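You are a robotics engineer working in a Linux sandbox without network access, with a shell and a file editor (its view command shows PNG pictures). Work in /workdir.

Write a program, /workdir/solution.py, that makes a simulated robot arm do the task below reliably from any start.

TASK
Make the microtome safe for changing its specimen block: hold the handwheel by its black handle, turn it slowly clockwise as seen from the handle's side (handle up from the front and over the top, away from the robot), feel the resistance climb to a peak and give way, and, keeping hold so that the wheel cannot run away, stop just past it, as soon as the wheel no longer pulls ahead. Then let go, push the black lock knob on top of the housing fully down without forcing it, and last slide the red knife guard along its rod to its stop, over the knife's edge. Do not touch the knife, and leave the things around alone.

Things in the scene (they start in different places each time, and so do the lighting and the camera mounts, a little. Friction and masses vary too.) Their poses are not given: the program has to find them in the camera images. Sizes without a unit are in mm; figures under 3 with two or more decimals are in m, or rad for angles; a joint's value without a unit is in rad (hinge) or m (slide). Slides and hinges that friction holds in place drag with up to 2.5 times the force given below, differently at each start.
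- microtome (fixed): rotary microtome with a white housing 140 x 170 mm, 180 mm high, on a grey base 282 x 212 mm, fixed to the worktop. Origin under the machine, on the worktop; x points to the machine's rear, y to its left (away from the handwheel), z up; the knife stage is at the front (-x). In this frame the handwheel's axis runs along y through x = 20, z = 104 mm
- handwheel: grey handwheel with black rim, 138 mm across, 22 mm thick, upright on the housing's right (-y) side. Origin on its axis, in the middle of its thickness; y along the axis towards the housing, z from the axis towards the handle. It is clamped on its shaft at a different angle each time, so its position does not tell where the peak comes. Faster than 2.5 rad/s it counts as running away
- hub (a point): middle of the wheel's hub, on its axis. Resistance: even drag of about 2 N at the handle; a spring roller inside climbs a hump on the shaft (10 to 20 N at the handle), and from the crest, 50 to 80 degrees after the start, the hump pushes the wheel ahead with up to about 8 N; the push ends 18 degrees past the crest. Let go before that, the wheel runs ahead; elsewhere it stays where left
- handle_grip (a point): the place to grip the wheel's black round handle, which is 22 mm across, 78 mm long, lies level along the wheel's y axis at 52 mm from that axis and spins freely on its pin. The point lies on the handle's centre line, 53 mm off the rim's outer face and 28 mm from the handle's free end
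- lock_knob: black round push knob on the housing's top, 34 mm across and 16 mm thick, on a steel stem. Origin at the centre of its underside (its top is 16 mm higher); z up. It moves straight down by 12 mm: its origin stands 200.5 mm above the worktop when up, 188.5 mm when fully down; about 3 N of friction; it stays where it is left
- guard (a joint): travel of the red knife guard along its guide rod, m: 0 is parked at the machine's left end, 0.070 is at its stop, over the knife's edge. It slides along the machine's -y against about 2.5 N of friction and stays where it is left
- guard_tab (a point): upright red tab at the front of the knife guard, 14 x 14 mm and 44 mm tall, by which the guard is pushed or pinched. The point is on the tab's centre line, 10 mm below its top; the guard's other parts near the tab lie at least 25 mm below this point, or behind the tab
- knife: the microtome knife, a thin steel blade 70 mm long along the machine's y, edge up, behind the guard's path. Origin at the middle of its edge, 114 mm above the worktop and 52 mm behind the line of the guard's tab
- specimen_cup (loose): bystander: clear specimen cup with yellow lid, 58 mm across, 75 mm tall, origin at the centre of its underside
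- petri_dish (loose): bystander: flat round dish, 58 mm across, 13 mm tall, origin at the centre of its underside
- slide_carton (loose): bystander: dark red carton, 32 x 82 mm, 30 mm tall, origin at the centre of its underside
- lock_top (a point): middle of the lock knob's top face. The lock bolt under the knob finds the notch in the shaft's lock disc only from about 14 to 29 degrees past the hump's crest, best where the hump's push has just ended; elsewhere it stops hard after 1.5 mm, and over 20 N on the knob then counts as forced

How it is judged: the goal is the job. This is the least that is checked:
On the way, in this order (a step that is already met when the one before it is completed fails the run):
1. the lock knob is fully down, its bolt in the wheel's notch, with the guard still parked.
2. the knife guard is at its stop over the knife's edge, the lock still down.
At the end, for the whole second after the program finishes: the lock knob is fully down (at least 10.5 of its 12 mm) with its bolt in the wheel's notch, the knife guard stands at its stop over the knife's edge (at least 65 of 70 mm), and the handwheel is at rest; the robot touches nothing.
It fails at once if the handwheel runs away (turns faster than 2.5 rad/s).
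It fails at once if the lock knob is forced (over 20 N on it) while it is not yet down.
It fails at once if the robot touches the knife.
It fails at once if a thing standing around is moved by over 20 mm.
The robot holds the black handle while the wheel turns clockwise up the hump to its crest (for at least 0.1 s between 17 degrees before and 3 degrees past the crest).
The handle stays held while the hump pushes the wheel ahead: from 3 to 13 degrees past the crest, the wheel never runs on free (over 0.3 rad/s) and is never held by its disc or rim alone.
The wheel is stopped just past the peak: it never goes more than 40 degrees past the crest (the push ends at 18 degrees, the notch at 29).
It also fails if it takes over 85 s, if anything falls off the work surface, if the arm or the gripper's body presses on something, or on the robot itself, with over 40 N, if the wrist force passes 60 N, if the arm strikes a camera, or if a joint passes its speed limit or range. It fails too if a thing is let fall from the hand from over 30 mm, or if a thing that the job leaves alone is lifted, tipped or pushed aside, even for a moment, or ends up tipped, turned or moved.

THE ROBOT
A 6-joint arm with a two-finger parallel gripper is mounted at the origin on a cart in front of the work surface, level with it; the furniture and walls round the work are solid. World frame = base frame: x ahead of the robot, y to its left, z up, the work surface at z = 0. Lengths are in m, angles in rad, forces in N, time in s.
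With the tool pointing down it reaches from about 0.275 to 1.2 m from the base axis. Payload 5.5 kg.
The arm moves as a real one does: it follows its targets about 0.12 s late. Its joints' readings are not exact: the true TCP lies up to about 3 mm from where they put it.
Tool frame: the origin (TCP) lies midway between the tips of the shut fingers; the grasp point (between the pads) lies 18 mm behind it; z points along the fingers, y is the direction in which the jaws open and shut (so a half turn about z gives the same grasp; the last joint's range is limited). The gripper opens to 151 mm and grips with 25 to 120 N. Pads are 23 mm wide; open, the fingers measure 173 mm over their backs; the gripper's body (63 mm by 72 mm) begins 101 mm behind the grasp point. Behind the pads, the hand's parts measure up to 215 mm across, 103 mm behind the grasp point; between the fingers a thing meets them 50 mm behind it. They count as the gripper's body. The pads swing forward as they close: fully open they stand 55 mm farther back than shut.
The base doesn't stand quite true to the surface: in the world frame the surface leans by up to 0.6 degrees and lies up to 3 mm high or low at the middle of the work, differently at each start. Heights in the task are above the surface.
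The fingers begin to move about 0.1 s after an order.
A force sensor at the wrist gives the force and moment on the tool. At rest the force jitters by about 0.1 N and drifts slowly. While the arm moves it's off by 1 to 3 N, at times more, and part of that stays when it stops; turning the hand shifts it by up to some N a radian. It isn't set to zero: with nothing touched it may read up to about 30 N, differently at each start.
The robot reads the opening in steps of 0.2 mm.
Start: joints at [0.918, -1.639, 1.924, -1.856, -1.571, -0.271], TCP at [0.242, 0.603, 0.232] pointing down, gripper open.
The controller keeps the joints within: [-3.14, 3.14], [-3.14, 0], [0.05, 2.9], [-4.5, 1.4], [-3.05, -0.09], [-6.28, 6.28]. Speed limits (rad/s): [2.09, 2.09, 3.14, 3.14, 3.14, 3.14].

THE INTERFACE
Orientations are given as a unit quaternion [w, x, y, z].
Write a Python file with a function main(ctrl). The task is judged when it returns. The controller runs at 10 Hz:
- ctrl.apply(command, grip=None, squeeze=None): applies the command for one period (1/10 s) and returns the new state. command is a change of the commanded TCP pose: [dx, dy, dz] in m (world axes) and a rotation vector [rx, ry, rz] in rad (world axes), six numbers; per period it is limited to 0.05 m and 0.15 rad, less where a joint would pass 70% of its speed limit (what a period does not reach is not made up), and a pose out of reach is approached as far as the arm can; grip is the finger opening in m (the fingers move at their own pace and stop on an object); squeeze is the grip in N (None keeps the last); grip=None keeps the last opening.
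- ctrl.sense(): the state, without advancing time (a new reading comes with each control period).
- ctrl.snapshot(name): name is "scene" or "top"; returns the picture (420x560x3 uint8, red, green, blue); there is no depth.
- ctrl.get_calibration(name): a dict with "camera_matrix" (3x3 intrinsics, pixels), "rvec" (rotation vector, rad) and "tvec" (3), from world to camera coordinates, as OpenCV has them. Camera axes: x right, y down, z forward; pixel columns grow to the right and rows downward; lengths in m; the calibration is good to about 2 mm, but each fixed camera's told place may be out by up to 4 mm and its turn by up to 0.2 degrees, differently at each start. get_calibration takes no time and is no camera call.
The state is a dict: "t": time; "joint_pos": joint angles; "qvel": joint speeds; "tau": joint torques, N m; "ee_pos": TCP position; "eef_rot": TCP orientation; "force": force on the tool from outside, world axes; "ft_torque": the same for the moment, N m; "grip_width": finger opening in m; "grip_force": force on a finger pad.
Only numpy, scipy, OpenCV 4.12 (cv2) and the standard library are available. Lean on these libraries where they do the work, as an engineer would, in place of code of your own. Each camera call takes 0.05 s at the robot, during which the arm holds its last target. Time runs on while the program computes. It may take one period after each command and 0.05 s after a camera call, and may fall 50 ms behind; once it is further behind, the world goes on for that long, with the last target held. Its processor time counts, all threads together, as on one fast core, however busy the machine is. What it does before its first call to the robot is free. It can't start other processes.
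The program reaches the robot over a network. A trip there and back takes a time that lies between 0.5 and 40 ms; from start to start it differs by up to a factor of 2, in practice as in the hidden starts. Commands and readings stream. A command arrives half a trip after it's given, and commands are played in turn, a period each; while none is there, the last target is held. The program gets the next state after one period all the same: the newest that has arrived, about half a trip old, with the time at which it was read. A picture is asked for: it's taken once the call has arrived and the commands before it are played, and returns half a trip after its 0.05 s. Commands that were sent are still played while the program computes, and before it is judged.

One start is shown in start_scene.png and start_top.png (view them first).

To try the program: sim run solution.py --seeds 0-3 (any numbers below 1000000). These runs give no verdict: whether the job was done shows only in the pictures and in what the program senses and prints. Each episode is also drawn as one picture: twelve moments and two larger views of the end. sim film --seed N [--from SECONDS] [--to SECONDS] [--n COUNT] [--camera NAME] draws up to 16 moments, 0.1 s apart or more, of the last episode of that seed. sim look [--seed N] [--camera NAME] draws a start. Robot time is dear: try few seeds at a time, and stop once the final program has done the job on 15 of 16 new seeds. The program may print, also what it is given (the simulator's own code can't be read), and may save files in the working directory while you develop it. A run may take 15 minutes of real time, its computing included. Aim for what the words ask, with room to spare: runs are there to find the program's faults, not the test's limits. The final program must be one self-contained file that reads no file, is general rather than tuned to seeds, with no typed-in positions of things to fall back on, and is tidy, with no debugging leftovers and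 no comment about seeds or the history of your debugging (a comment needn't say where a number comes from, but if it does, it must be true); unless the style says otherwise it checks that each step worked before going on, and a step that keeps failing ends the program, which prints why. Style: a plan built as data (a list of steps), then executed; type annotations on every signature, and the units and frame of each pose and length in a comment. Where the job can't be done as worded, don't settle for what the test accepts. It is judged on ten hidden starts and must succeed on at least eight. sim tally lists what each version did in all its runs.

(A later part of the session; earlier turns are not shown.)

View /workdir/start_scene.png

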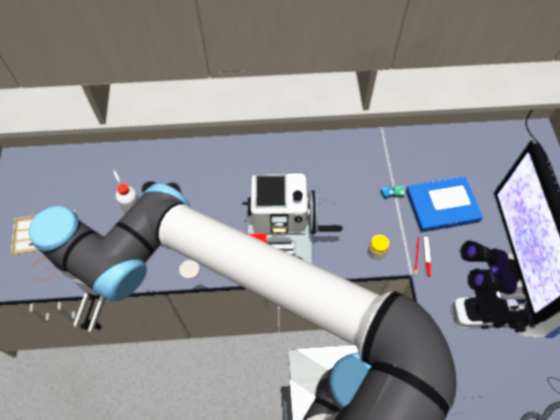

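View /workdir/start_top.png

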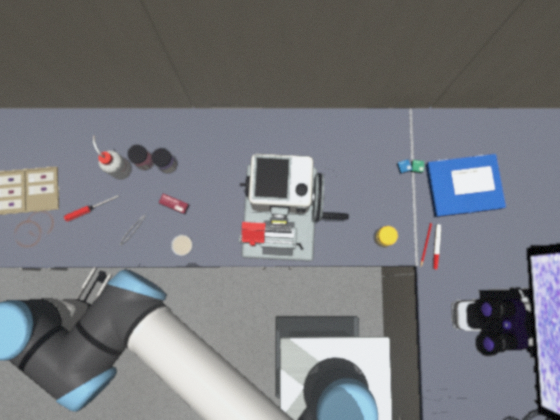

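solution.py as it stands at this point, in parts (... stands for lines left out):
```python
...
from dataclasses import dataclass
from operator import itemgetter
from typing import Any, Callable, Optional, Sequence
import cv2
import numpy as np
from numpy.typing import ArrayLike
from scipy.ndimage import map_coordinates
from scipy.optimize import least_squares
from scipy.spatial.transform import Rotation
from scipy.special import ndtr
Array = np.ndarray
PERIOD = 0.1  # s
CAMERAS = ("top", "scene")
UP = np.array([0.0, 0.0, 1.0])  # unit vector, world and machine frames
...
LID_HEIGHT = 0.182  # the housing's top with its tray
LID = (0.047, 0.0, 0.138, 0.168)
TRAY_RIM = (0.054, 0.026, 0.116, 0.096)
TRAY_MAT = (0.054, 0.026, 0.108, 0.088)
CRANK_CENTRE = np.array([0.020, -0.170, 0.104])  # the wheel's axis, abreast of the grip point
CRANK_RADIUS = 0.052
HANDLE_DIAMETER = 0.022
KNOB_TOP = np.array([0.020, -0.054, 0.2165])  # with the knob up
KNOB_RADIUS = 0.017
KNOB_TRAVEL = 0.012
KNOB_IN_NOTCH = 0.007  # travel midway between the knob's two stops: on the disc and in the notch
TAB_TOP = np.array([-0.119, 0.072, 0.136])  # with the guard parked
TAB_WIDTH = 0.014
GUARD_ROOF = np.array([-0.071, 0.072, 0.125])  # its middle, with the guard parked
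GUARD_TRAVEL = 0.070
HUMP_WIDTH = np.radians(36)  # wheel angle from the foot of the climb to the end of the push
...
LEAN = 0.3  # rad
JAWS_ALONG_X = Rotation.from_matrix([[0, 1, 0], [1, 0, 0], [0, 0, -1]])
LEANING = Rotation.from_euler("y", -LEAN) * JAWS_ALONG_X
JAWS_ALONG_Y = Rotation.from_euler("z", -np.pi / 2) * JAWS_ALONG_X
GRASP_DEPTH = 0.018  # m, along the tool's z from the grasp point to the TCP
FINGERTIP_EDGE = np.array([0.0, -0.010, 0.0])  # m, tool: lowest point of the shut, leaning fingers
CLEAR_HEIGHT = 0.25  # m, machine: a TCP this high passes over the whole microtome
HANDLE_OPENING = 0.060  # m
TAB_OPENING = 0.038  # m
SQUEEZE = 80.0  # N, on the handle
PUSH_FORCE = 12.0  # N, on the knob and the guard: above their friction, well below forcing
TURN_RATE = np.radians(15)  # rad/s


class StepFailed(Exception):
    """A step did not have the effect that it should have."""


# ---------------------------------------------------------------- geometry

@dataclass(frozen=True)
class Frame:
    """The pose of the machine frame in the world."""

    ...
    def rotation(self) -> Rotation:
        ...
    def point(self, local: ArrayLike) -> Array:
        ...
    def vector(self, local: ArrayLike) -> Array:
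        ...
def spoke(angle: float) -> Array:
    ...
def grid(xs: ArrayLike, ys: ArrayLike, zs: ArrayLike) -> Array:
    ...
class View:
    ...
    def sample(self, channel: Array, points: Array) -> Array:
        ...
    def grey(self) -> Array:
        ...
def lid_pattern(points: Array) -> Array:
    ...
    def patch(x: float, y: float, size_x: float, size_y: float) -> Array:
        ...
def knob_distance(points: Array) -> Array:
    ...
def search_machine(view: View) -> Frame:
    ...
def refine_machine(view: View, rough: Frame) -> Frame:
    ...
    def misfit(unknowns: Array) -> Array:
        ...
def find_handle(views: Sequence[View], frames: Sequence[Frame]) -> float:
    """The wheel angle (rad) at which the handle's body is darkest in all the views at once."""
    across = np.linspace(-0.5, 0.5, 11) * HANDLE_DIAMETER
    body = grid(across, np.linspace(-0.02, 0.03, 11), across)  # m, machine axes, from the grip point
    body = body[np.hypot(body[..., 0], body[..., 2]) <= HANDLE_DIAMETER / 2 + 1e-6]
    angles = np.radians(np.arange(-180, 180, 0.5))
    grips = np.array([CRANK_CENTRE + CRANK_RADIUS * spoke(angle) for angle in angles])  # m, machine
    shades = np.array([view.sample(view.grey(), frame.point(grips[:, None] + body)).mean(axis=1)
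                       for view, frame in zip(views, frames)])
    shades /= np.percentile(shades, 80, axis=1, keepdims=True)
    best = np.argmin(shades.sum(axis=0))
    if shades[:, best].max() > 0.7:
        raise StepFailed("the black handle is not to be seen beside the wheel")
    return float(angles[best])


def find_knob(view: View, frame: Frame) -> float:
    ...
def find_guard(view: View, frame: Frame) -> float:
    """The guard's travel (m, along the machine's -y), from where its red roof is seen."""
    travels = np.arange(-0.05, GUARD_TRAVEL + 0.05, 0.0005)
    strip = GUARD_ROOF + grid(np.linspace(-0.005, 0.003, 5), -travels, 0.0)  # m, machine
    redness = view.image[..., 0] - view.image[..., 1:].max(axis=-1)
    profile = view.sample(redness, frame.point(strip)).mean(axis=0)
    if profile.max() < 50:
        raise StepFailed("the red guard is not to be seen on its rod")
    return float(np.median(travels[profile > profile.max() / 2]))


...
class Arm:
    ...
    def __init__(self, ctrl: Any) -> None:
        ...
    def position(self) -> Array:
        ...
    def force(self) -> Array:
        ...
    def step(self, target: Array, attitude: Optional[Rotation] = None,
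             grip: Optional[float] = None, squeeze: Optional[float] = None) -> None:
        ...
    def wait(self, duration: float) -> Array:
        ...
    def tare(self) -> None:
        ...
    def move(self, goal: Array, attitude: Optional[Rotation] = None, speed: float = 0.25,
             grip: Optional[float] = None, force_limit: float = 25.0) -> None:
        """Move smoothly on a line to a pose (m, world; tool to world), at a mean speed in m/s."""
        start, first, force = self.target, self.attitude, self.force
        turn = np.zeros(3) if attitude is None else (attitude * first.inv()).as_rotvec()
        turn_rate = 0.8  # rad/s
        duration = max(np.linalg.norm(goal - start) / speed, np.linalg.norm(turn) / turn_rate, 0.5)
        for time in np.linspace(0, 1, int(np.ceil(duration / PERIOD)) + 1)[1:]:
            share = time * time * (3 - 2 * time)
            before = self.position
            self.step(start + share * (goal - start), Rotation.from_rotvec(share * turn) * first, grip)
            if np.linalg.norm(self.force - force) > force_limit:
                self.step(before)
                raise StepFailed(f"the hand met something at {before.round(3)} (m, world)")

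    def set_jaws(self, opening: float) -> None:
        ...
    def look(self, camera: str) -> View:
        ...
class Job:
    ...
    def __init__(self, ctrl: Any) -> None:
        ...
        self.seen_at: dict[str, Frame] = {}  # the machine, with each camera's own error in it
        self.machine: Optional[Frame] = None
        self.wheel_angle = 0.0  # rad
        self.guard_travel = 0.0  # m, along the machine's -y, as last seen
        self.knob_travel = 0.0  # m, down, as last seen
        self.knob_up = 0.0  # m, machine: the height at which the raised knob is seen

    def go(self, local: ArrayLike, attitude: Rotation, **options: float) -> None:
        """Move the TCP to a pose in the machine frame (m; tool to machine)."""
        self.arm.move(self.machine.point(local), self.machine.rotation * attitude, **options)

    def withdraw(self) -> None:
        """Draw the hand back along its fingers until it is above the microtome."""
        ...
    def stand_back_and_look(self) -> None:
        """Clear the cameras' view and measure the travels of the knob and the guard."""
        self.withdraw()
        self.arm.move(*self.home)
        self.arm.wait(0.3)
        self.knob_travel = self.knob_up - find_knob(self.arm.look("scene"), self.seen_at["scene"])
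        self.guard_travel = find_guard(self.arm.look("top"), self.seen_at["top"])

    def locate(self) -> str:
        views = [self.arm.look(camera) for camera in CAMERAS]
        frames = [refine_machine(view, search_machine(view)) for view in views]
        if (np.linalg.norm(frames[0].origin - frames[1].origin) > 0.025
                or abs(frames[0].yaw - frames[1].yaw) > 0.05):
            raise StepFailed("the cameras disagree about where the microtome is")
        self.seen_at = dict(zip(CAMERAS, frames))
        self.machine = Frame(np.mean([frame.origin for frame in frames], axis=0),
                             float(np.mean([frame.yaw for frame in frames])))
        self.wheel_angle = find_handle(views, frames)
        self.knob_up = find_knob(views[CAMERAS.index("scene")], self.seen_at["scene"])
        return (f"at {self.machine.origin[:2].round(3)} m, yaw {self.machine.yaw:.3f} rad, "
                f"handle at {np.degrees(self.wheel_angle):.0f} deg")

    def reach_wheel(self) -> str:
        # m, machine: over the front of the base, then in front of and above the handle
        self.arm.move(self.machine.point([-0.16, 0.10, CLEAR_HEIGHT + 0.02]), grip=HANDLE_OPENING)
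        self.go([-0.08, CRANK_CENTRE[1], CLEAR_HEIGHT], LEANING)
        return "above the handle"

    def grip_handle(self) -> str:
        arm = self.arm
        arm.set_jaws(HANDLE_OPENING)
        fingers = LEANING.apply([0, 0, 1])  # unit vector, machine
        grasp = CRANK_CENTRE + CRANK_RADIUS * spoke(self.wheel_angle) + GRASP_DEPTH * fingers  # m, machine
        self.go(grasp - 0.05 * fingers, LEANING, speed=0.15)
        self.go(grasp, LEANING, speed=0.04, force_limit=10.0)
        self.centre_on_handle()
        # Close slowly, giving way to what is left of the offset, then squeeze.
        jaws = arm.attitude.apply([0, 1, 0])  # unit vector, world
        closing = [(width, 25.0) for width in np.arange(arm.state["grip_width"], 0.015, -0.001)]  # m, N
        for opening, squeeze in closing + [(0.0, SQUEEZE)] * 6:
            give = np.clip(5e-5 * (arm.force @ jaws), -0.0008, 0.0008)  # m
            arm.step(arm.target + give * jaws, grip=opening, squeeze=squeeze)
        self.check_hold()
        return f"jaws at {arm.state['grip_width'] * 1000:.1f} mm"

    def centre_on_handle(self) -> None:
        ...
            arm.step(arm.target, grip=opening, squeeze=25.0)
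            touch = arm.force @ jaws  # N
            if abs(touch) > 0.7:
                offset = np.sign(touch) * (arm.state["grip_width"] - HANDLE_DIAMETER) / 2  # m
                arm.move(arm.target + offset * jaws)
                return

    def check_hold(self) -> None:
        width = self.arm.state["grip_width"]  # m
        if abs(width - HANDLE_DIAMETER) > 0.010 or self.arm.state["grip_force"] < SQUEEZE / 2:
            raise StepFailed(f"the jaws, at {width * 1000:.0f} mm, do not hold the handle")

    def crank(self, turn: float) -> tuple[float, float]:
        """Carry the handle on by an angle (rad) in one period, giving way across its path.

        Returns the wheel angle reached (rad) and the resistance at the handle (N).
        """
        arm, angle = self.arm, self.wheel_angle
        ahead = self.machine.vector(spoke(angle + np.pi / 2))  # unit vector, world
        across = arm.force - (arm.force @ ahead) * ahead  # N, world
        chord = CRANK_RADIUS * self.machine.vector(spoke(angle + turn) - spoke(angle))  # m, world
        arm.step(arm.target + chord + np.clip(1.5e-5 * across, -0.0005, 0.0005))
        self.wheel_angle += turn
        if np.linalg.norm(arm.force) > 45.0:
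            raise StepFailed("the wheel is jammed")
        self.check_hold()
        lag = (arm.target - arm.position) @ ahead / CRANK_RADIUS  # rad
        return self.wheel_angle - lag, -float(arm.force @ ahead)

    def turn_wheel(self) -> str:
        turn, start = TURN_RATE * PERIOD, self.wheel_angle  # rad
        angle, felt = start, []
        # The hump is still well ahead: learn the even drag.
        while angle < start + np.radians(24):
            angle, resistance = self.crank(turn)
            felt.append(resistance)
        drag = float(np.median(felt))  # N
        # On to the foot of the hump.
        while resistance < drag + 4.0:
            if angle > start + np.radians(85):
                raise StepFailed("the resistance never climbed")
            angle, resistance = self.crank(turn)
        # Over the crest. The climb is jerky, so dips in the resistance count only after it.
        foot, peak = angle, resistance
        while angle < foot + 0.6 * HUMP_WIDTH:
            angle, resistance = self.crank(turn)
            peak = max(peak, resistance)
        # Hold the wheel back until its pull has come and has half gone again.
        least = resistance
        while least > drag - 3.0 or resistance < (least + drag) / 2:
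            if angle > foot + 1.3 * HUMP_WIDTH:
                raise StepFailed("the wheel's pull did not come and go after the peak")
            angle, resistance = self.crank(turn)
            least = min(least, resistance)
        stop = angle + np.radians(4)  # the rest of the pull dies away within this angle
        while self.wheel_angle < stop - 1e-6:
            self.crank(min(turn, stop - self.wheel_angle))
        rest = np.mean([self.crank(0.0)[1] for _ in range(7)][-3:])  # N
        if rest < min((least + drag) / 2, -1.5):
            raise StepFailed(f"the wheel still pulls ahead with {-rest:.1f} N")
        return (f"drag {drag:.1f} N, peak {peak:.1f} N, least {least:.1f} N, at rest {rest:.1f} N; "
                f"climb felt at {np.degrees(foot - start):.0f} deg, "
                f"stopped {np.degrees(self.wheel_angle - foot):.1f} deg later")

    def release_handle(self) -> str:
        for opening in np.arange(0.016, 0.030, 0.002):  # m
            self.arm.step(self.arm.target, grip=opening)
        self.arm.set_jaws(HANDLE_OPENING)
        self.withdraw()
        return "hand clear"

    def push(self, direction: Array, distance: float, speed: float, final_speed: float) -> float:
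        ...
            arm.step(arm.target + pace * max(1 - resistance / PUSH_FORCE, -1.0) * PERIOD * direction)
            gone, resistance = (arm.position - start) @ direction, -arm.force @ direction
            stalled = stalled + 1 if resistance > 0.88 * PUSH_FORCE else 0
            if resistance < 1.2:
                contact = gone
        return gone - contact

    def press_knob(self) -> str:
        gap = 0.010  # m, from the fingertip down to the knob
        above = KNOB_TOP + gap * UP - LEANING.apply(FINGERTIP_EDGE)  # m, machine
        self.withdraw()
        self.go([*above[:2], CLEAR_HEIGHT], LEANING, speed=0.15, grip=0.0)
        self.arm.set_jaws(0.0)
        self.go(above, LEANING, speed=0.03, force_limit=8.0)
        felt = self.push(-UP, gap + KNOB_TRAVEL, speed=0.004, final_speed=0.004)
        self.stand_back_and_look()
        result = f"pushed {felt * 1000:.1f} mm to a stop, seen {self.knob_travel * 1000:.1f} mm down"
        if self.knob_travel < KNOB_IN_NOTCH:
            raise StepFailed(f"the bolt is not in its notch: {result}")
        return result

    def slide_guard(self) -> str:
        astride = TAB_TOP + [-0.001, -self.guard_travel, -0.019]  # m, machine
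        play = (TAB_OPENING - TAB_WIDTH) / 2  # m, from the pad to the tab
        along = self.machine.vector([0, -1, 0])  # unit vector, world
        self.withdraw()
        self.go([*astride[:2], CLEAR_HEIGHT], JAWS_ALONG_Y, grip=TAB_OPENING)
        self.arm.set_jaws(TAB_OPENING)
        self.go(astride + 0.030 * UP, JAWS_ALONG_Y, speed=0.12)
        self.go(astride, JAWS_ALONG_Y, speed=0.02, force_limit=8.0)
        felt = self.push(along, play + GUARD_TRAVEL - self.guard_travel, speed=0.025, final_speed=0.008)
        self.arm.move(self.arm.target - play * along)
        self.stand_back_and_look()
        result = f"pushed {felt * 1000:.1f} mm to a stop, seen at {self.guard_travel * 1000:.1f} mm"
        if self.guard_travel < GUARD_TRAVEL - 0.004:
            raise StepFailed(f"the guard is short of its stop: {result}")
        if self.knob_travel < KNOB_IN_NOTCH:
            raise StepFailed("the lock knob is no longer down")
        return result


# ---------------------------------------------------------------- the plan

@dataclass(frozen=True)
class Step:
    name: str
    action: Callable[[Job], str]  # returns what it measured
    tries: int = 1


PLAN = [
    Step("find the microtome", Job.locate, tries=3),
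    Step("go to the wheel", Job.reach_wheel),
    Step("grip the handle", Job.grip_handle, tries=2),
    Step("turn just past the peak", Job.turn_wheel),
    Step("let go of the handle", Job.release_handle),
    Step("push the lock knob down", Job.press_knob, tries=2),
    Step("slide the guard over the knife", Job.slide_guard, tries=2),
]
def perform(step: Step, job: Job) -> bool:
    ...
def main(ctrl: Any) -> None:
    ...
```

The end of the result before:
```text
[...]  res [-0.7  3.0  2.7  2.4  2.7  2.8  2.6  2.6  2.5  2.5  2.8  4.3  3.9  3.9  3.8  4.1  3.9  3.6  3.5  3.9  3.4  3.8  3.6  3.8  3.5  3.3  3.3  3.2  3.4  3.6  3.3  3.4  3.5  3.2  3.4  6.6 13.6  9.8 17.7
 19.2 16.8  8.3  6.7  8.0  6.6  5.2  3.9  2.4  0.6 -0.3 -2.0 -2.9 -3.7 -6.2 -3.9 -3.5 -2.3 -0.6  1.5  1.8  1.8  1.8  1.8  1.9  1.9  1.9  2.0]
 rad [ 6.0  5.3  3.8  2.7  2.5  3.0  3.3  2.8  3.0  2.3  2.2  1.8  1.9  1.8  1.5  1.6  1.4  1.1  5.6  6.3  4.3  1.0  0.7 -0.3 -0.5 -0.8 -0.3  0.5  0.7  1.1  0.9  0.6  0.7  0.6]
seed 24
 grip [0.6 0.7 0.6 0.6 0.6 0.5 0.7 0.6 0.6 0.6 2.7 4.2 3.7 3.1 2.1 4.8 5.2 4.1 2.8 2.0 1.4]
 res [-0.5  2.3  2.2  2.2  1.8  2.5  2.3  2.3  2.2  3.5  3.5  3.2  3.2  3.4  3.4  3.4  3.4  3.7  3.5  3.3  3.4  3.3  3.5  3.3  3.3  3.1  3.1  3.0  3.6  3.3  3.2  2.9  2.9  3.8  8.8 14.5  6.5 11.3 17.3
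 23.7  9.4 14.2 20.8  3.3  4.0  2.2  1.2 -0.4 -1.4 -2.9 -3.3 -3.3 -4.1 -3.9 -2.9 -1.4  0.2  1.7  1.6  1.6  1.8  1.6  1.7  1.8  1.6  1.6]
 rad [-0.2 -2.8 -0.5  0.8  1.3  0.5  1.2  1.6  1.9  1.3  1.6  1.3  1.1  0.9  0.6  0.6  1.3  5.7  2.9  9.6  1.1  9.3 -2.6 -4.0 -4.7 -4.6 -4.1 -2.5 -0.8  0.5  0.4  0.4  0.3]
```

```bash
cd /workdir; python3 - <<'E'
s=open('solution.py').read()
def rep(a,b):
    global s
    assert s.count(a)==1,a
    s=s.replace(a,b)
rep('''"""Move smoothly on a line to a pose (m, world; tool to world), at a mean speed in m/s."""
        start, first, force = self.target, self.attitude, self.force
''','''"""Move smoothly on a line to a pose (m, world; tool to world), at a mean speed in m/s.

        The jaws go to grip (m) on the way. A change of force over force_limit (N) ends the move.
        """
        start, first, force = self.target, self.attitude, self.force  # m, tool to world, N; world
''')
rep("            before = self.position\n","            before = self.position  # m, world\n")
rep('''GUARD_TRAVEL + 0.05, 0.0005)
''','''GUARD_TRAVEL + 0.05, 0.0005)  # m
''')
rep('''11) * HANDLE_DIAMETER
''','''11) * HANDLE_DIAMETER  # m, from the handle's centre line
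''')
rep('''        arm.step(arm.target + chord + np.clip(1.5e-5 * across, -0.0005, 0.0005))
''','''        give = np.clip(TURN_COMPLIANCE * across, -0.0005, 0.0005)  # m, world
        arm.step(arm.target + chord + give)
''')
rep("np.clip(5e-5 * (arm.force @ jaws), -0.0008, 0.0008)  # m","np.clip(GRIP_COMPLIANCE * (arm.force @ jaws), -0.0008, 0.0008)  # m, tool's y")
rep('''# rad/s


class StepF''','''# rad/s
GRIP_COMPLIANCE = 5e-5  # m per N and period, while the jaws close
TURN_COMPLIANCE = 1.5e-5  # m per N and period, across the handle's path


class StepF''')
for f,d in [('locate(self) -> str','Find the machine and its handle in both cameras.'),
 ('reach_wheel(self) -> str','Go round the front of the housing to the side of the wheel.'),
 ('grip_handle(self) -> str','Come down astride the handle and take hold of it.'),
 ('check_hold(self) -> None','Make sure that the jaws are squeezing something as thick as the handle.'),
 ('turn_wheel(self) -> str','Turn over the hump by feel and stop where its pull ends. A failure keeps hold.'),
 ('release_handle(self) -> str','Ease the jaws open and draw the hand away.'),
 ('press_knob(self) -> str','Press the knob down to its stop with the shut fingers, then look at it.'),
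 ('slide_guard(self) -> str','Straddle the tab, push it to its stop with one pad, then look at the guard.')]:
    rep(f'    def {f}:\n',f'    def {f}:\n        """{d}"""\n')
rep("class Step:\n",'class Step:\n    """One entry of the plan."""\n\n')
rep("**options: float","**options: Optional[float]")
open('solution.py','w').write(s)
E
sed -n '1,62p;235,500p' solution.py; sim run solution.py --seeds 100-107 > logA; grep -v -e 'go to' -e 'let go' -e drawn logA
```

```text
"""Make a rotary microtome safe: turn its wheel just past the hump, lock it, cover the knife.

Units are m, rad, N and s throughout. Frames:
  world    the robot's base: x ahead, y left, z up
  machine  on the worktop under the microtome: x to its rear, y to its left, z up
  tool     at the TCP: z along the fingers, y along the jaws' travel
The wheel angle is 0 with the handle at the front and grows as the handle goes over the top.
"""
from dataclasses import dataclass
from operator import itemgetter
from typing import Any, Callable, Optional, Sequence

import cv2
import numpy as np
from numpy.typing import ArrayLike
from scipy.ndimage import map_coordinates
from scipy.optimize import least_squares
from scipy.spatial.transform import Rotation
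from scipy.special import ndtr

Array = np.ndarray

PERIOD = 0.1  # s
CAMERAS = ("top", "scene")
UP = np.array([0.0, 0.0, 1.0])  # unit vector, world and machine frames

# The shape of the microtome: m, machine frame. Rectangles are (centre x, centre y, size x, size y).
LID_HEIGHT = 0.182  # the housing's top with its tray
LID = (0.047, 0.0, 0.138, 0.168)
TRAY_RIM = (0.054, 0.026, 0.116, 0.096)
TRAY_MAT = (0.054, 0.026, 0.108, 0.088)
CRANK_CENTRE = np.array([0.020, -0.170, 0.104])  # the wheel's axis, abreast of the grip point
CRANK_RADIUS = 0.052
HANDLE_DIAMETER = 0.022
KNOB_TOP = np.array([0.020, -0.054, 0.2165])  # with the knob up
KNOB_RADIUS = 0.017
KNOB_TRAVEL = 0.012
KNOB_IN_NOTCH = 0.007  # travel midway between the knob's two stops: on the disc and in the notch
TAB_TOP = np.array([-0.119, 0.072, 0.136])  # with the guard parked
TAB_WIDTH = 0.014
GUARD_ROOF = np.array([-0.071, 0.072, 0.125])  # its middle, with the guard parked
GUARD_TRAVEL = 0.070
HUMP_WIDTH = np.radians(36)  # wheel angle from the foot of the climb to the end of the push

# Attitudes of the hand: tool axes to machine axes. At the wheel and the knob the hand leans back
# towards the robot, which keeps the wrist clear of the wall cabinet over the bench.
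LEAN = 0.3  # rad
JAWS_ALONG_X = Rotation.from_matrix([[0, 1, 0], [1, 0, 0], [0, 0, -1]])
LEANING = Rotation.from_euler("y", -LEAN) * JAWS_ALONG_X
JAWS_ALONG_Y = Rotation.from_euler("z", -np.pi / 2) * JAWS_ALONG_X

GRASP_DEPTH = 0.018  # m, along the tool's z from the grasp point to the TCP
FINGERTIP_EDGE = np.array([0.0, -0.010, 0.0])  # m, tool: lowest point of the shut, leaning fingers
CLEAR_HEIGHT = 0.25  # m, machine: a TCP this high passes over the whole microtome
HANDLE_OPENING = 0.060  # m
TAB_OPENING = 0.038  # m
SQUEEZE = 80.0  # N, on the handle
PUSH_FORCE = 12.0  # N, on the knob and the guard: above their friction, well below forcing
TURN_RATE = np.radians(15)  # rad/s
GRIP_COMPLIANCE = 5e-5  # m per N and period, while the jaws close
TURN_COMPLIANCE = 1.5e-5  # m per N and period, across the handle's path

    def step(self, target: Array, attitude: Optional[Rotation] = None,
             grip: Optional[float] = None, squeeze: Optional[float] = None) -> None:
        """Command a TCP pose (m, world; tool to world), opening (m) and grip (N) for one period."""
        attitude = self.attitude if attitude is None else attitude
        command = np.r_[target - self.target, (attitude * self.attitude.inv()).as_rotvec()]
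        self.state = self.ctrl.apply(command, grip=grip, squeeze=squeeze)
        self.target, self.attitude = np.array(target), attitude

    def wait(self, duration: float) -> Array:
        """Stand still for a time (s); return the mean force in it (N, world axes)."""
        forces = []
        for _ in range(round(duration / PERIOD)):
            self.step(self.target)
            forces.append(self.force)
        return np.mean(forces, axis=0)

    def tare(self) -> None:
        """Come to rest, touching nothing, and take the force reading as zero."""
        self.wait(0.3)
        self.zero = self.zero + self.wait(0.3)

    def move(self, goal: Array, attitude: Optional[Rotation] = None, speed: float = 0.25,
             grip: Optional[float] = None, force_limit: float = 25.0) -> None:
        """Move smoothly on a line to a pose (m, world; tool to world), at a mean speed in m/s.

        The jaws go to grip (m) on the way. A change of force over force_limit (N) ends the move.
        """
        start, first, force = self.target, self.attitude, self.force  # m, tool to world, N; world
        turn = np.zeros(3) if attitude is None else (attitude * first.inv()).as_rotvec()
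        turn_rate = 0.8  # rad/s
        duration = max(np.linalg.norm(goal - start) / speed, np.linalg.norm(turn) / turn_rate, 0.5)
        for time in np.linspace(0, 1, int(np.ceil(duration / PERIOD)) + 1)[1:]:
            share = time * time * (3 - 2 * time)
            before = self.position  # m, world
            self.step(start + share * (goal - start), Rotation.from_rotvec(share * turn) * first, grip)
            if np.linalg.norm(self.force - force) > force_limit:
                self.step(before)
                raise StepFailed(f"the hand met something at {before.round(3)} (m, world)")

    def set_jaws(self, opening: float) -> None:
        """Bring the empty jaws to an opening (m)."""
        for _ in range(30):
            self.step(self.target, grip=opening)
            if abs(self.state["grip_width"] - opening) < 0.002:
                return
        raise StepFailed(f"the jaws stay at {self.state['grip_width'] * 1000:.0f} mm")

    def look(self, camera: str) -> View:
        """Take pictures and average them against noise."""
        image = np.mean([self.ctrl.snapshot(camera) for _ in range(3)], axis=0, dtype=np.float32)
        calibration = self.ctrl.get_calibration(camera)
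        return View(image, {key: np.asarray(value, float) for key, value in calibration.items()})


# ---------------------------------------------------------------- the job

class Job:
    """The actions of the plan. Each one checks its effect and raises StepFailed without it."""

    def __init__(self, ctrl: Any) -> None:
        self.arm = Arm(ctrl)
        # TCP (m, world) and attitude (tool to world) that leave the microtome in view
        self.home = (self.arm.target, self.arm.attitude)
        self.seen_at: dict[str, Frame] = {}  # the machine, with each camera's own error in it
        self.machine: Optional[Frame] = None
        self.wheel_angle = 0.0  # rad
        self.guard_travel = 0.0  # m, along the machine's -y, as last seen
        self.knob_travel = 0.0  # m, down, as last seen
        self.knob_up = 0.0  # m, machine: the height at which the raised knob is seen

    def go(self, local: ArrayLike, attitude: Rotation, **options: Optional[float]) -> None:
        """Move the TCP to a pose in the machine frame (m; tool to machine)."""
        self.arm.move(self.machine.point(local), self.machine.rotation * attitude, **options)

    def withdraw(self) -> None:
        """Draw the hand back along its fingers until it is above the microtome."""
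        fingers = self.arm.attitude.apply([0, 0, 1])  # unit vector, world
        distance = (self.arm.target[2] - CLEAR_HEIGHT) / fingers[2]  # m
        if distance > 0.001:
            self.arm.move(self.arm.target - distance * fingers, speed=0.12)

    def stand_back_and_look(self) -> None:
        """Clear the cameras' view and measure the travels of the knob and the guard."""
        self.withdraw()
        self.arm.move(*self.home)
        self.arm.wait(0.3)
        self.knob_travel = self.knob_up - find_knob(self.arm.look("scene"), self.seen_at["scene"])
        self.guard_travel = find_guard(self.arm.look("top"), self.seen_at["top"])

    def locate(self) -> str:
        """Find the machine and its handle in both cameras."""
        views = [self.arm.look(camera) for camera in CAMERAS]
        frames = [refine_machine(view, search_machine(view)) for view in views]
        if (np.linalg.norm(frames[0].origin - frames[1].origin) > 0.025
                or abs(frames[0].yaw - frames[1].yaw) > 0.05):
            raise StepFailed("the cameras disagree about where the microtome is")
        self.seen_at = dict(zip(CAMERAS, frames))
        self.machine = Frame(np.mean([frame.origin for frame in frames], axis=0),
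                             float(np.mean([frame.yaw for frame in frames])))
        self.wheel_angle = find_handle(views, frames)
        self.knob_up = find_knob(views[CAMERAS.index("scene")], self.seen_at["scene"])
        return (f"at {self.machine.origin[:2].round(3)} m, yaw {self.machine.yaw:.3f} rad, "
                f"handle at {np.degrees(self.wheel_angle):.0f} deg")

    def reach_wheel(self) -> str:
        """Go round the front of the housing to the side of the wheel."""
        # m, machine: over the front of the base, then in front of and above the handle
        self.arm.move(self.machine.point([-0.16, 0.10, CLEAR_HEIGHT + 0.02]), grip=HANDLE_OPENING)
        self.go([-0.08, CRANK_CENTRE[1], CLEAR_HEIGHT], LEANING)
        return "above the handle"

    def grip_handle(self) -> str:
        """Come down astride the handle and take hold of it."""
        arm = self.arm
        arm.set_jaws(HANDLE_OPENING)
        fingers = LEANING.apply([0, 0, 1])  # unit vector, machine
        grasp = CRANK_CENTRE + CRANK_RADIUS * spoke(self.wheel_angle) + GRASP_DEPTH * fingers  # m, machine
        self.go(grasp - 0.05 * fingers, LEANING, speed=0.15)
        self.go(grasp, LEANING, speed=0.04, force_limit=10.0)
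        self.centre_on_handle()
        # Close slowly, giving way to what is left of the offset, then squeeze.
        jaws = arm.attitude.apply([0, 1, 0])  # unit vector, world
        closing = [(width, 25.0) for width in np.arange(arm.state["grip_width"], 0.015, -0.001)]  # m, N
        for opening, squeeze in closing + [(0.0, SQUEEZE)] * 6:
            give = np.clip(GRIP_COMPLIANCE * (arm.force @ jaws), -0.0008, 0.0008)  # m, tool's y
            arm.step(arm.target + give * jaws, grip=opening, squeeze=squeeze)
        self.check_hold()
        return f"jaws at {arm.state['grip_width'] * 1000:.1f} mm"

    def centre_on_handle(self) -> None:
        """Close until one pad touches, then shift the hand, so as not to shove the wheel round."""
        arm = self.arm
        jaws = arm.attitude.apply([0, 1, 0])  # unit vector, world
        openings = np.arange(0.042, HANDLE_DIAMETER, -0.001)  # m
        arm.set_jaws(openings[0])
        arm.tare()
        for opening in openings:
            arm.step(arm.target, grip=opening, squeeze=25.0)
            touch = arm.force @ jaws  # N
            if abs(touch) > 0.7:
                offset = np.sign(touch) * (arm.state["grip_width"] - HANDLE_DIAMETER) / 2  # m
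                arm.move(arm.target + offset * jaws)
                return

    def check_hold(self) -> None:
        """Make sure that the jaws are squeezing something as thick as the handle."""
        width = self.arm.state["grip_width"]  # m
        if abs(width - HANDLE_DIAMETER) > 0.010 or self.arm.state["grip_force"] < SQUEEZE / 2:
            raise StepFailed(f"the jaws, at {width * 1000:.0f} mm, do not hold the handle")

    def crank(self, turn: float) -> tuple[float, float]:
        """Carry the handle on by an angle (rad) in one period, giving way across its path.

        Returns the wheel angle reached (rad) and the resistance at the handle (N).
        """
        arm, angle = self.arm, self.wheel_angle
        ahead = self.machine.vector(spoke(angle + np.pi / 2))  # unit vector, world
        across = arm.force - (arm.force @ ahead) * ahead  # N, world
        chord = CRANK_RADIUS * self.machine.vector(spoke(angle + turn) - spoke(angle))  # m, world
        give = np.clip(TURN_COMPLIANCE * across, -0.0005, 0.0005)  # m, world
        arm.step(arm.target + chord + give)
        self.wheel_angle += turn
        if np.linalg.norm(arm.force) > 45.0:
            raise StepFailed("the wheel is jammed")
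        self.check_hold()
        lag = (arm.target - arm.position) @ ahead / CRANK_RADIUS  # rad
        return self.wheel_angle - lag, -float(arm.force @ ahead)

    def turn_wheel(self) -> str:
        """Turn over the hump by feel and stop where its pull ends. A failure keeps hold."""
        turn, start = TURN_RATE * PERIOD, self.wheel_angle  # rad
        angle, felt = start, []
        # The hump is still well ahead: learn the even drag.
        while angle < start + np.radians(24):
            angle, resistance = self.crank(turn)
            felt.append(resistance)
        drag = float(np.median(felt))  # N
        # On to the foot of the hump.
        while resistance < drag + 4.0:
            if angle > start + np.radians(85):
                raise StepFailed("the resistance never climbed")
            angle, resistance = self.crank(turn)
        # Over the crest. The climb is jerky, so dips in the resistance count only after it.
        foot, peak = angle, resistance
        while angle < foot + 0.6 * HUMP_WIDTH:
            angle, resistance = self.crank(turn)
            peak = max(peak, resistance)
        # Hold the wheel back until its pull has come and has half gone again.
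        least = resistance
        while least > drag - 3.0 or resistance < (least + drag) / 2:
            if angle > foot + 1.3 * HUMP_WIDTH:
                raise StepFailed("the wheel's pull did not come and go after the peak")
            angle, resistance = self.crank(turn)
            least = min(least, resistance)
        stop = angle + np.radians(4)  # the rest of the pull dies away within this angle
        while self.wheel_angle < stop - 1e-6:
            self.crank(min(turn, stop - self.wheel_angle))
        rest = np.mean([self.crank(0.0)[1] for _ in range(7)][-3:])  # N
        if rest < min((least + drag) / 2, -1.5):
            raise StepFailed(f"the wheel still pulls ahead with {-rest:.1f} N")
        return (f"drag {drag:.1f} N, peak {peak:.1f} N, least {least:.1f} N, at rest {rest:.1f} N; "
                f"climb felt at {np.degrees(foot - start):.0f} deg, "
                f"stopped {np.degrees(self.wheel_angle - foot):.1f} deg later")

    def release_handle(self) -> str:
        """Ease the jaws open and draw the hand away."""
        for opening in np.arange(0.016, 0.030, 0.002):  # m
            self.arm.step(self.arm.target, grip=opening)
        self.arm.set_jaws(HANDLE_OPENING)
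        self.withdraw()
        return "hand clear"

    def push(self, direction: Array, distance: float, speed: float, final_speed: float) -> float:
        """Push along a direction (unit vector, world) to a stop expected at a distance (m).

        The hand goes at speed, near the stop at final_speed (m/s), and slows to a halt as the
        resistance nears PUSH_FORCE. Returns how far (m) it travelled in contact.
        """
        arm = self.arm
        doubt = 0.012  # m, either way of where the stop is expected
        arm.tare()
        start = arm.position  # m, world
        gone = contact = resistance = 0.0  # m from the start, m from the start, N
        stalled = 0
        while stalled < 4:
            if gone > distance + doubt:
                raise StepFailed("the push met no stop")
            pace = speed if gone < distance - doubt else final_speed  # m/s
            arm.step(arm.target + pace * max(1 - resistance / PUSH_FORCE, -1.0) * PERIOD * direction)
            gone, resistance = (arm.position - start) @ direction, -arm.force @ direction
            stalled = stalled + 1 if resistance > 0.88 * PUSH_FORCE else 0
            if resistance < 1.2:
                contact = gone
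        return gone - contact

    def press_knob(self) -> str:
        """Press the knob down to its stop with the shut fingers, then look at it."""
        gap = 0.010  # m, from the fingertip down to the knob
        above = KNOB_TOP + gap * UP - LEANING.apply(FINGERTIP_EDGE)  # m, machine
        self.withdraw()
        self.go([*above[:2], CLEAR_HEIGHT], LEANING, speed=0.15, grip=0.0)
        self.arm.set_jaws(0.0)
        self.go(above, LEANING, speed=0.03, force_limit=8.0)
        felt = self.push(-UP, gap + KNOB_TRAVEL, speed=0.004, final_speed=0.004)
        self.stand_back_and_look()
        result = f"pushed {felt * 1000:.1f} mm to a stop, seen {self.knob_travel * 1000:.1f} mm down"
        if self.knob_travel < KNOB_IN_NOTCH:
            raise StepFailed(f"the bolt is not in its notch: {result}")
        return result

    def slide_guard(self) -> str:
        """Straddle the tab, push it to its stop with one pad, then look at the guard."""
        astride = TAB_TOP + [-0.001, -self.guard_travel, -0.019]  # m, machine
        play = (TAB_OPENING - TAB_WIDTH) / 2  # m, from the pad to the tab
        along = self.machine.vector([0, -1, 0])  # unit vector, world
        self.withdraw()
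        self.go([*astride[:2], CLEAR_HEIGHT], JAWS_ALONG_Y, grip=TAB_OPENING)
        self.arm.set_jaws(TAB_OPENING)
        self.go(astride + 0.030 * UP, JAWS_ALONG_Y, speed=0.12)
        self.go(astride, JAWS_ALONG_Y, speed=0.02, force_limit=8.0)
        felt = self.push(along, play + GUARD_TRAVEL - self.guard_travel, speed=0.025, final_speed=0.008)
        self.arm.move(self.arm.target - play * along)
        self.stand_back_and_look()
        result = f"pushed {felt * 1000:.1f} mm to a stop, seen at {self.guard_travel * 1000:.1f} mm"
        if self.guard_travel < GUARD_TRAVEL - 0.004:
            raise StepFailed(f"the guard is short of its stop: {result}")
seed 100: ran (48.71 s, 0.47 s of it while the program computed)
  peaks (forces smoothed over 0.04 s; joint_speed as a share of its limit): {'wrist_N': 27.63, 'joint_speed': 0.43}
  printed:
    find the microtome: at [0.565 0.194] m, yaw -0.128 rad, handle at 32 deg
    grip the handle: jaws at 17.4 mm
    turn just past the peak: drag 3.7 N, peak 24.8 N, least -4.1 N, at rest 1.5 N; climb felt at 41 deg, stopped 37.8 deg later
    push the lock knob down: pushed 12.7 mm to a stop, seen 12.3 mm down
    slide the guard over the knife: pushed 72.4 mm to a stop, seen at 69.8 mm
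    Done: the wheel is locked and the knife is covered.
seed 101: ran (49.5 s, 0.47 s of it while the program computed)
  peaks (forces smoothed over 0.04 s; joint_speed as a share of its limit): {'wrist_N': 24.28, 'joint_speed': 0.45}
  printed:
    find the microtome: at [0.57  0.165] m, yaw 0.043 rad, handle at 38 deg
    grip the handle: jaws at 17.6 mm
    turn just past the peak: drag 2.7 N, peak 21.4 N, least -4.5 N, at rest 1.3 N; climb felt at 56 deg, stopped 37.3 deg later
    push the lock knob down: pushed 12.6 mm to a stop, seen 12.0 mm down
    slide the guard over the knife: pushed 71.2 mm to a stop, seen at 68.3 mm
    Done: the wheel is locked and the knife is covered.
seed 102: ran (49.5 s, 0.5 s of it while the program computed)
  peaks (forces smoothed over 0.04 s; joint_speed as a share of its limit): {'wrist_N': 29.19, 'joint_speed': 0.48}
  printed:
    find the microtome: at [0.531 0.198] m, yaw -0.051 rad, handle at 17 deg
    grip the handle: jaws at 16.9 mm
    turn just past the peak: drag 3.8 N, peak 21.1 N, least -4.6 N, at rest 1.5 N; climb felt at 47 deg, stopped 38.0 deg later
    push the lock knob down: pushed 12.6 mm to a stop, seen 11.8 mm down
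    slide the guard over the knife: pushed 71.7 mm to a stop, seen at 69.0 mm
    Done: the wheel is locked and the knife is covered.
seed 103: ran (50.68 s, 0.53 s of it while the program computed)
  peaks (forces smoothed over 0.04 s; joint_speed as a share of its limit): {'wrist_N': 25.21, 'joint_speed': 0.5}
  printed:
    find the microtome: at [0.537 0.144] m, yaw 0.116 rad, handle at -2 deg
    grip the handle: jaws at 16.6 mm
    turn just past the peak: drag 4.0 N, peak 24.3 N, least -3.3 N, at rest 1.2 N; climb felt at 42 deg, stopped 37.1 deg later
    push the lock knob down: pushed 12.6 mm to a stop, seen 11.5 mm down
    slide the guard over the knife: pushed 71.9 mm to a stop, seen at 69.5 mm
    Done: the wheel is locked and the knife is covered.
seed 104: ran (51.29 s, 0.47 s of it while the program computed)
  peaks (forces smoothed over 0.04 s; joint_speed as a share of its limit): {'wrist_N': 25.41, 'joint_speed': 0.42}
  printed:
    find the microtome: at [0.562 0.211] m, yaw -0.103 rad, handle at 30 deg
    grip the handle: jaws at 16.9 mm
    turn just past the peak: drag 3.1 N, peak 22.6 N, least -3.9 N, at rest 1.3 N; climb felt at 55 deg, stopped 37.3 deg later
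    push the lock knob down: pushed 12.7 mm to a stop, seen 11.8 mm down
    slide the guard over the knife: pushed 72.4 mm to a stop, seen at 69.8 mm
    Done: the wheel is locked and the knife is covered.
seed 105: ran (48.52 s, 0.5 s of it while the program computed)
  peaks (forces smoothed over 0.04 s; joint_speed as a share of its limit): {'wrist_N': 26.65, 'joint_speed': 0.41}
  printed:
    find the microtome: at [0.56 0.26] m, yaw 0.011 rad, handle at -9 deg
    grip the handle: jaws at 18.3 mm
    turn just past the peak: drag 2.8 N, peak 22.9 N, least -4.6 N, at rest 1.7 N; climb felt at 52 deg, stopped 36.7 deg later
    push the lock knob down: pushed 12.6 mm to a stop, seen 12.5 mm down
    slide the guard over the knife: pushed 72.6 mm to a stop, seen at 70.0 mm
    Done: the wheel is locked and the knife is covered.
seed 106: ran (50.71 s, 0.54 s of it while the program computed)
  peaks (forces smoothed over 0.04 s; joint_speed as a share of its limit): {'wrist_N': 25.16, 'joint_speed': 0.45}
  printed:
    find the microtome: at [0.571 0.113] m, yaw 0.013 rad, handle at -2 deg
    grip the handle: jaws at 17.8 mm
    turn just past the peak: drag 3.6 N, peak 24.1 N, least -3.2 N, at rest 2.2 N; climb felt at 40 deg, stopped 38.3 deg later
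    push the lock knob down: pushed 12.5 mm to a stop, seen 11.3 mm down
    slide the guard over the knife: pushed 71.1 mm to a stop, seen at 67.5 mm
    Done: the wheel is locked and the knife is covered.
seed 107: ran (48.15 s, 0.45 s of it while the program computed)
  peaks (forces smoothed over 0.04 s; joint_speed as a share of its limit): {'wrist_N': 19.75, 'joint_speed': 0.47}
  printed:
    find the microtome: at [0.558 0.179] m, yaw 0.081 rad, handle at -12 deg
    grip the handle: jaws at 17.3 mm
    turn just past the peak: drag 3.2 N, peak 17.6 N, least -3.0 N, at rest 1.6 N; climb felt at 50 deg, stopped 37.4 deg later
    push the lock knob down: pushed 12.6 mm to a stop, seen 11.8 mm down
    slide the guard over the knife: pushed 72.4 mm to a stop, seen at 69.0 mm
    Done: the wheel is locked and the knife is covered.
8 run
```

```bash
cd /workdir; sim run solution.py --seeds 108-115 > logB; grep -v -e 'go to' -e 'let go' -e drawn -e printed logB; sim tally; tail -48 solution.py
python3 - <<'E'
import re,cv2,numpy as np
T=[]
for sd,f in re.findall(r'seed (\d+) drawn, picture: (\S+)',open('logA').read()+open('logB').read()):
    t=cv2.resize(cv2.imread(f)[795:995,140:460],None,fx=1.5,fy=1.5,interpolation=cv2.INTER_CUBIC);cv2.putText(t,sd,(5,20),0,.7,(0,255,255),2);T.append(t)
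print(len(T))
while len(T)%4:T.append(0*T[0])
cv2.imwrite('pics/ends.png',np.vstack([np.hstack(T[i:i+4]) for i in range(0,len(T),4)]))
E
```

```text
seed 108: ran (48.25 s, 0.52 s of it while the program computed)
  peaks (forces smoothed over 0.04 s; joint_speed as a share of its limit): {'wrist_N': 22.98, 'joint_speed': 0.44}
    find the microtome: at [0.564 0.2  ] m, yaw -0.039 rad, handle at -16 deg
    grip the handle: jaws at 16.9 mm
    turn just past the peak: drag 2.6 N, peak 21.1 N, least -3.2 N, at rest 0.9 N; climb felt at 55 deg, stopped 36.1 deg later
    push the lock knob down: pushed 12.8 mm to a stop, seen 11.8 mm down
    slide the guard over the knife: pushed 71.3 mm to a stop, seen at 70.0 mm
    Done: the wheel is locked and the knife is covered.
seed 109: ran (49.7 s, 0.43 s of it while the program computed)
  peaks (forces smoothed over 0.04 s; joint_speed as a share of its limit): {'wrist_N': 26.27, 'joint_speed': 0.43}
    find the microtome: at [0.549 0.236] m, yaw -0.042 rad, handle at -2 deg
    grip the handle: jaws at 17.6 mm
    turn just past the peak: drag 3.3 N, peak 24.2 N, least -3.7 N, at rest 1.2 N; climb felt at 47 deg, stopped 37.3 deg later
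    push the lock knob down: pushed 12.4 mm to a stop, seen 12.3 mm down
    slide the guard over the knife: pushed 72.5 mm to a stop, seen at 71.0 mm
    Done: the wheel is locked and the knife is covered.
seed 110: ran (51.26 s, 0.54 s of it while the program computed)
  peaks (forces smoothed over 0.04 s; joint_speed as a share of its limit): {'wrist_N': 25.67, 'joint_speed': 0.44}
    find the microtome: at [0.566 0.185] m, yaw 0.005 rad, handle at 36 deg
    grip the handle: jaws at 17.3 mm
    turn just past the peak: drag 3.0 N, peak 24.8 N, least -6.4 N, at rest 2.0 N; climb felt at 58 deg, stopped 35.8 deg later
    push the lock knob down: pushed 12.7 mm to a stop, seen 12.3 mm down
    slide the guard over the knife: pushed 71.8 mm to a stop, seen at 69.3 mm
    Done: the wheel is locked and the knife is covered.
seed 111: ran (49.14 s, 0.53 s of it while the program computed)
  peaks (forces smoothed over 0.04 s; joint_speed as a share of its limit): {'wrist_N': 30.99, 'joint_speed': 0.5}
    find the microtome: at [0.533 0.133] m, yaw 0.040 rad, handle at 3 deg
    grip the handle: jaws at 16.6 mm
    turn just past the peak: drag 5.8 N, peak 24.4 N, least -2.9 N, at rest 0.7 N; climb felt at 43 deg, stopped 36.4 deg later
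    push the lock knob down: pushed 12.5 mm to a stop, seen 12.3 mm down
    slide the guard over the knife: pushed 71.8 mm to a stop, seen at 69.8 mm
    Done: the wheel is locked and the knife is covered.
seed 112: ran (50.71 s, 0.36 s of it while the program computed)
  peaks (forces smoothed over 0.04 s; joint_speed as a share of its limit): {'wrist_N': 31.94, 'joint_speed': 0.43}
    find the microtome: at [0.528 0.238] m, yaw -0.138 rad, handle at 9 deg
    grip the handle: jaws at 16.4 mm
    turn just past the peak: drag 3.5 N, peak 26.9 N, least -3.9 N, at rest 0.9 N; climb felt at 59 deg, stopped 36.2 deg later
    push the lock knob down: pushed 12.8 mm to a stop, seen 12.5 mm down
    slide the guard over the knife: pushed 72.5 mm to a stop, seen at 70.5 mm
    Done: the wheel is locked and the knife is covered.
seed 113: ran (51.29 s, 0.67 s of it while the program computed)
  peaks (forces smoothed over 0.04 s; joint_speed as a share of its limit): {'wrist_N': 22.48, 'joint_speed': 0.5}
    find the microtome: at [0.532 0.133] m, yaw 0.042 rad, handle at 48 deg
    grip the handle: jaws at 18.1 mm
    turn just past the peak: drag 2.8 N, peak 24.0 N, least -4.7 N, at rest 1.7 N; climb felt at 52 deg, stopped 37.4 deg later
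    push the lock knob down: pushed 12.8 mm to a stop, seen 12.0 mm down
    slide the guard over the knife: pushed 72.5 mm to a stop, seen at 68.8 mm
    Done: the wheel is locked and the knife is covered.
seed 114: ran (51.13 s, 0.7 s of it while the program computed)
  peaks (forces smoothed over 0.04 s; joint_speed as a share of its limit): {'wrist_N': 26.97, 'joint_speed': 0.47}
    find the microtome: at [0.554 0.134] m, yaw 0.072 rad, handle at 28 deg
    grip the handle: jaws at 17.1 mm
    turn just past the peak: drag 3.2 N, peak 24.7 N, least -3.8 N, at rest 2.0 N; climb felt at 49 deg, stopped 37.5 deg later
    push the lock knob down: pushed 12.5 mm to a stop, seen 11.8 mm down
    slide the guard over the knife: pushed 72.6 mm to a stop, seen at 69.8 mm
    Done: the wheel is locked and the knife is covered.
seed 115: ran (49.68 s, 0.47 s of it while the program computed)
  peaks (forces smoothed over 0.04 s; joint_speed as a share of its limit): {'wrist_N': 19.29, 'joint_speed': 0.47}
    find the microtome: at [0.559 0.197] m, yaw 0.105 rad, handle at -16 deg
    grip the handle: jaws at 16.1 mm
    turn just past the peak: drag 3.6 N, peak 17.7 N, least -3.1 N, at rest 0.9 N; climb felt at 60 deg, stopped 37.4 deg later
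    push the lock knob down: pushed 12.4 mm to a stop, seen 11.5 mm down
    slide the guard over the knife: pushed 72.0 mm to a stop, seen at 69.8 mm
    Done: the wheel is locked and the knife is covered.
8 run
version 1, probe.py: 8 runs, on seeds 0-7; peak wrist force 0 N, highest fall 0 mm, largest shift of a thing to be left alone 0 mm
version 2, probe.py: 6 runs, on seeds 8-13; peak wrist force 1 N, highest fall 0 mm, largest shift of a thing to be left alone 0 mm
version 3, dev.py: 2 runs, on seeds 0-1; peak wrist force 28 N, highest fall 0 mm, largest shift of a thing to be left alone 0 mm
version 4, dev.py: 2 runs, on seeds 0-1; peak wrist force 30 N, highest fall 0 mm, largest shift of a thing to be left alone 0 mm
version 5, dev.py: 5 runs, on seeds 20-24; peak wrist force 32 N, highest fall 0 mm, largest shift of a thing to be left alone 0 mm
version 6, dev.py: 2 runs, on seeds 22,24; peak wrist force 27 N, highest fall 0 mm, largest shift of a thing to be left alone 0 mm
version 7, solution.py as it stands: 16 runs, on seeds 100-115; peak wrist force 32 N, highest fall 0 mm, largest shift of a thing to be left alone 0 mm
        result = f"pushed {felt * 1000:.1f} mm to a stop, seen at {self.guard_travel * 1000:.1f} mm"
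        if self.guard_travel < GUARD_TRAVEL - 0.004:
            raise StepFailed(f"the guard is short of its stop: {result}")
        if self.knob_travel < KNOB_IN_NOTCH:
            raise StepFailed("the lock knob is no longer down")
        return result


# ---------------------------------------------------------------- the plan

@dataclass(frozen=True)
class Step:
    """One entry of the plan."""

    name: str
    action: Callable[[Job], str]  # returns what it measured
    tries: int = 1


PLAN = [
    Step("find the microtome", Job.locate, tries=3),
    Step("go to the wheel", Job.reach_wheel),
    Step("grip the handle", Job.grip_handle, tries=2),
    Step("turn just past the peak", Job.turn_wheel),
    Step("let go of the handle", Job.release_handle),
    Step("push the lock knob down", Job.press_knob, tries=2),
    Step("slide the guard over the knife", Job.slide_guard, tries=2),
]


def perform(step: Step, job: Job) -> bool:
    """Try a step as often as the plan allows; tell whether it worked."""
    for attempt in range(1, step.tries + 1):
        try:
            print(f"{step.name}: {step.action(job)}")
            return True
        except StepFailed as reason:
            print(f"{step.name}: try {attempt} of {step.tries} failed: {reason}")
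    return False


def main(ctrl: Any) -> None:
    job = Job(ctrl)
    for step in PLAN:
        if not perform(step, job):
            print(f"Stopped: could not {step.name}.")
            return
    print("Done: the wheel is locked and the knife is covered.")
16
```

View /workdir/pics/ends.png

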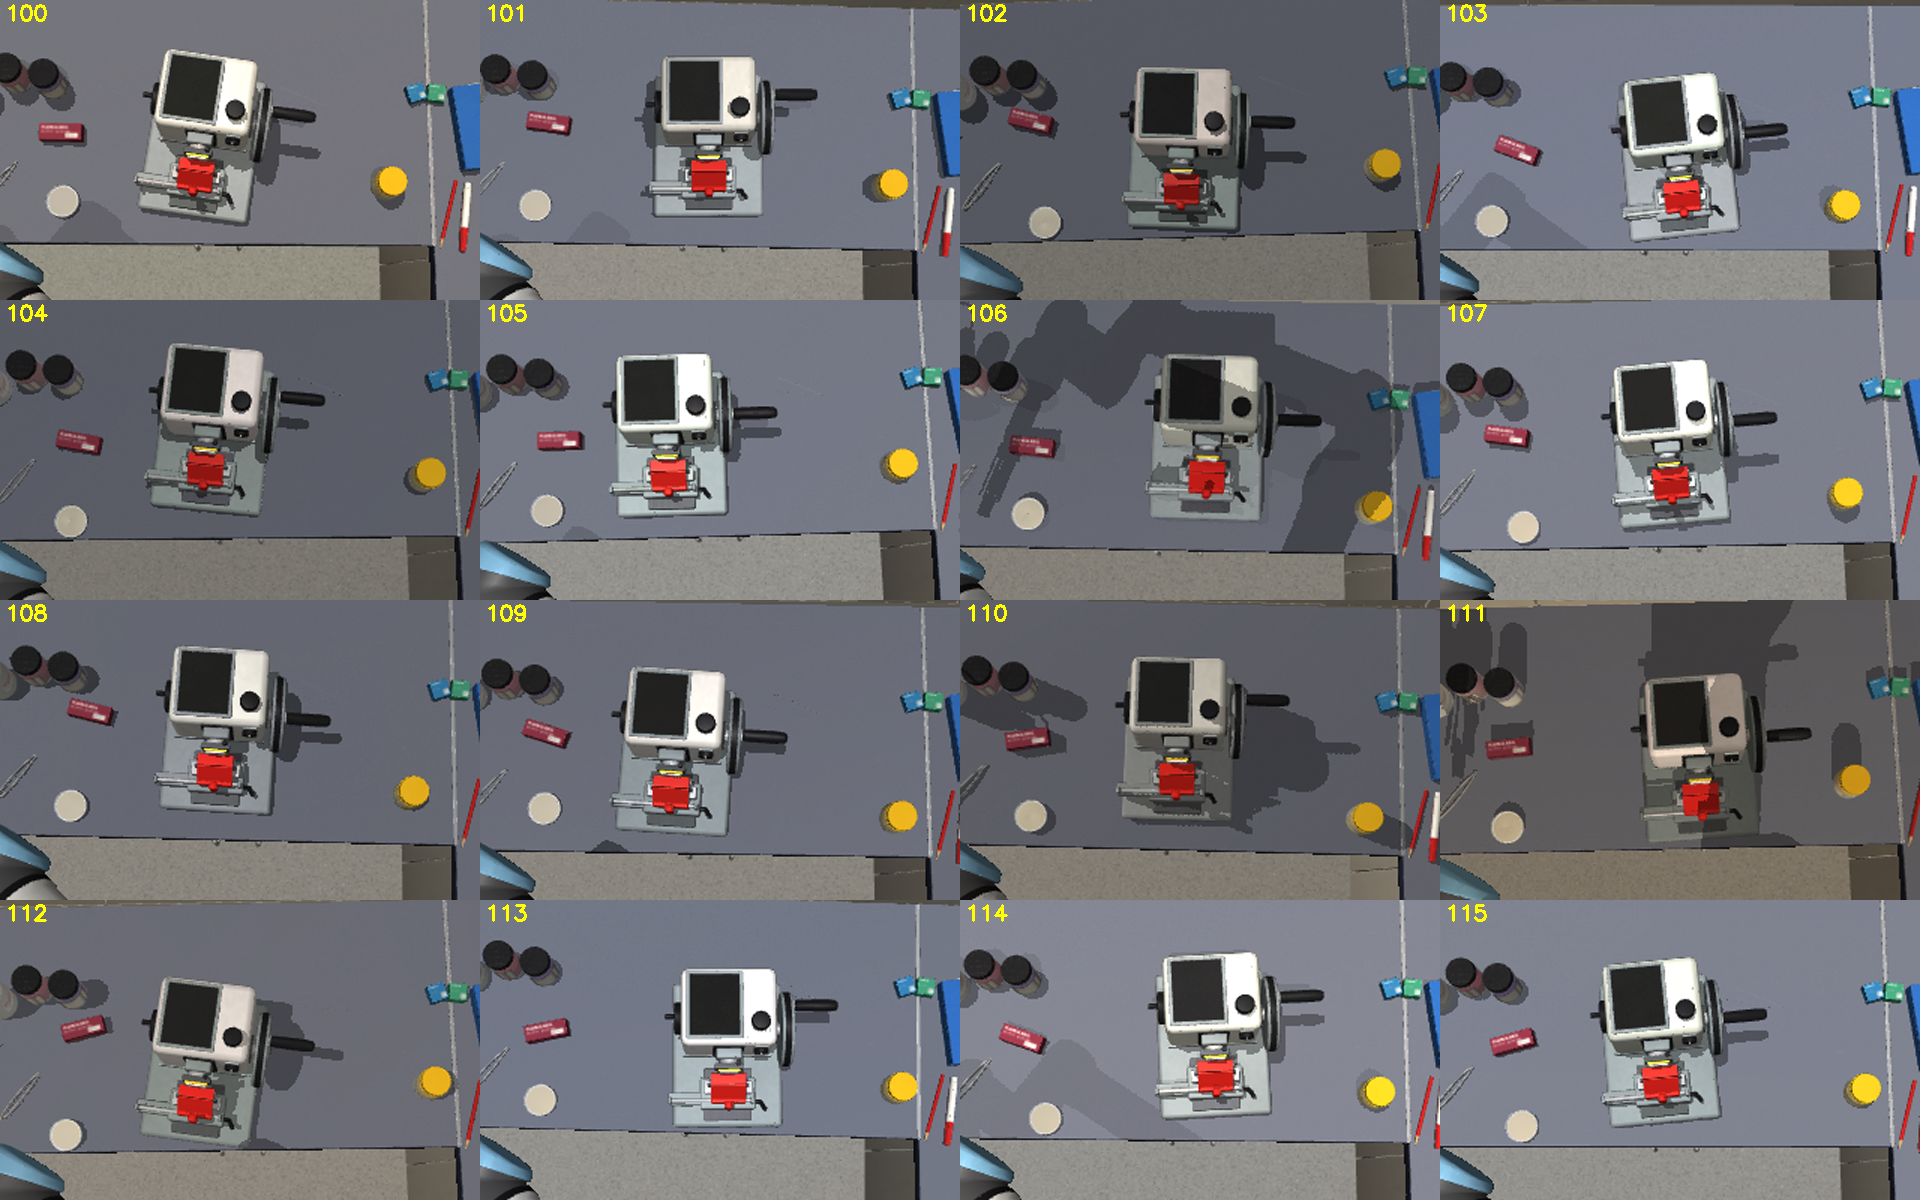

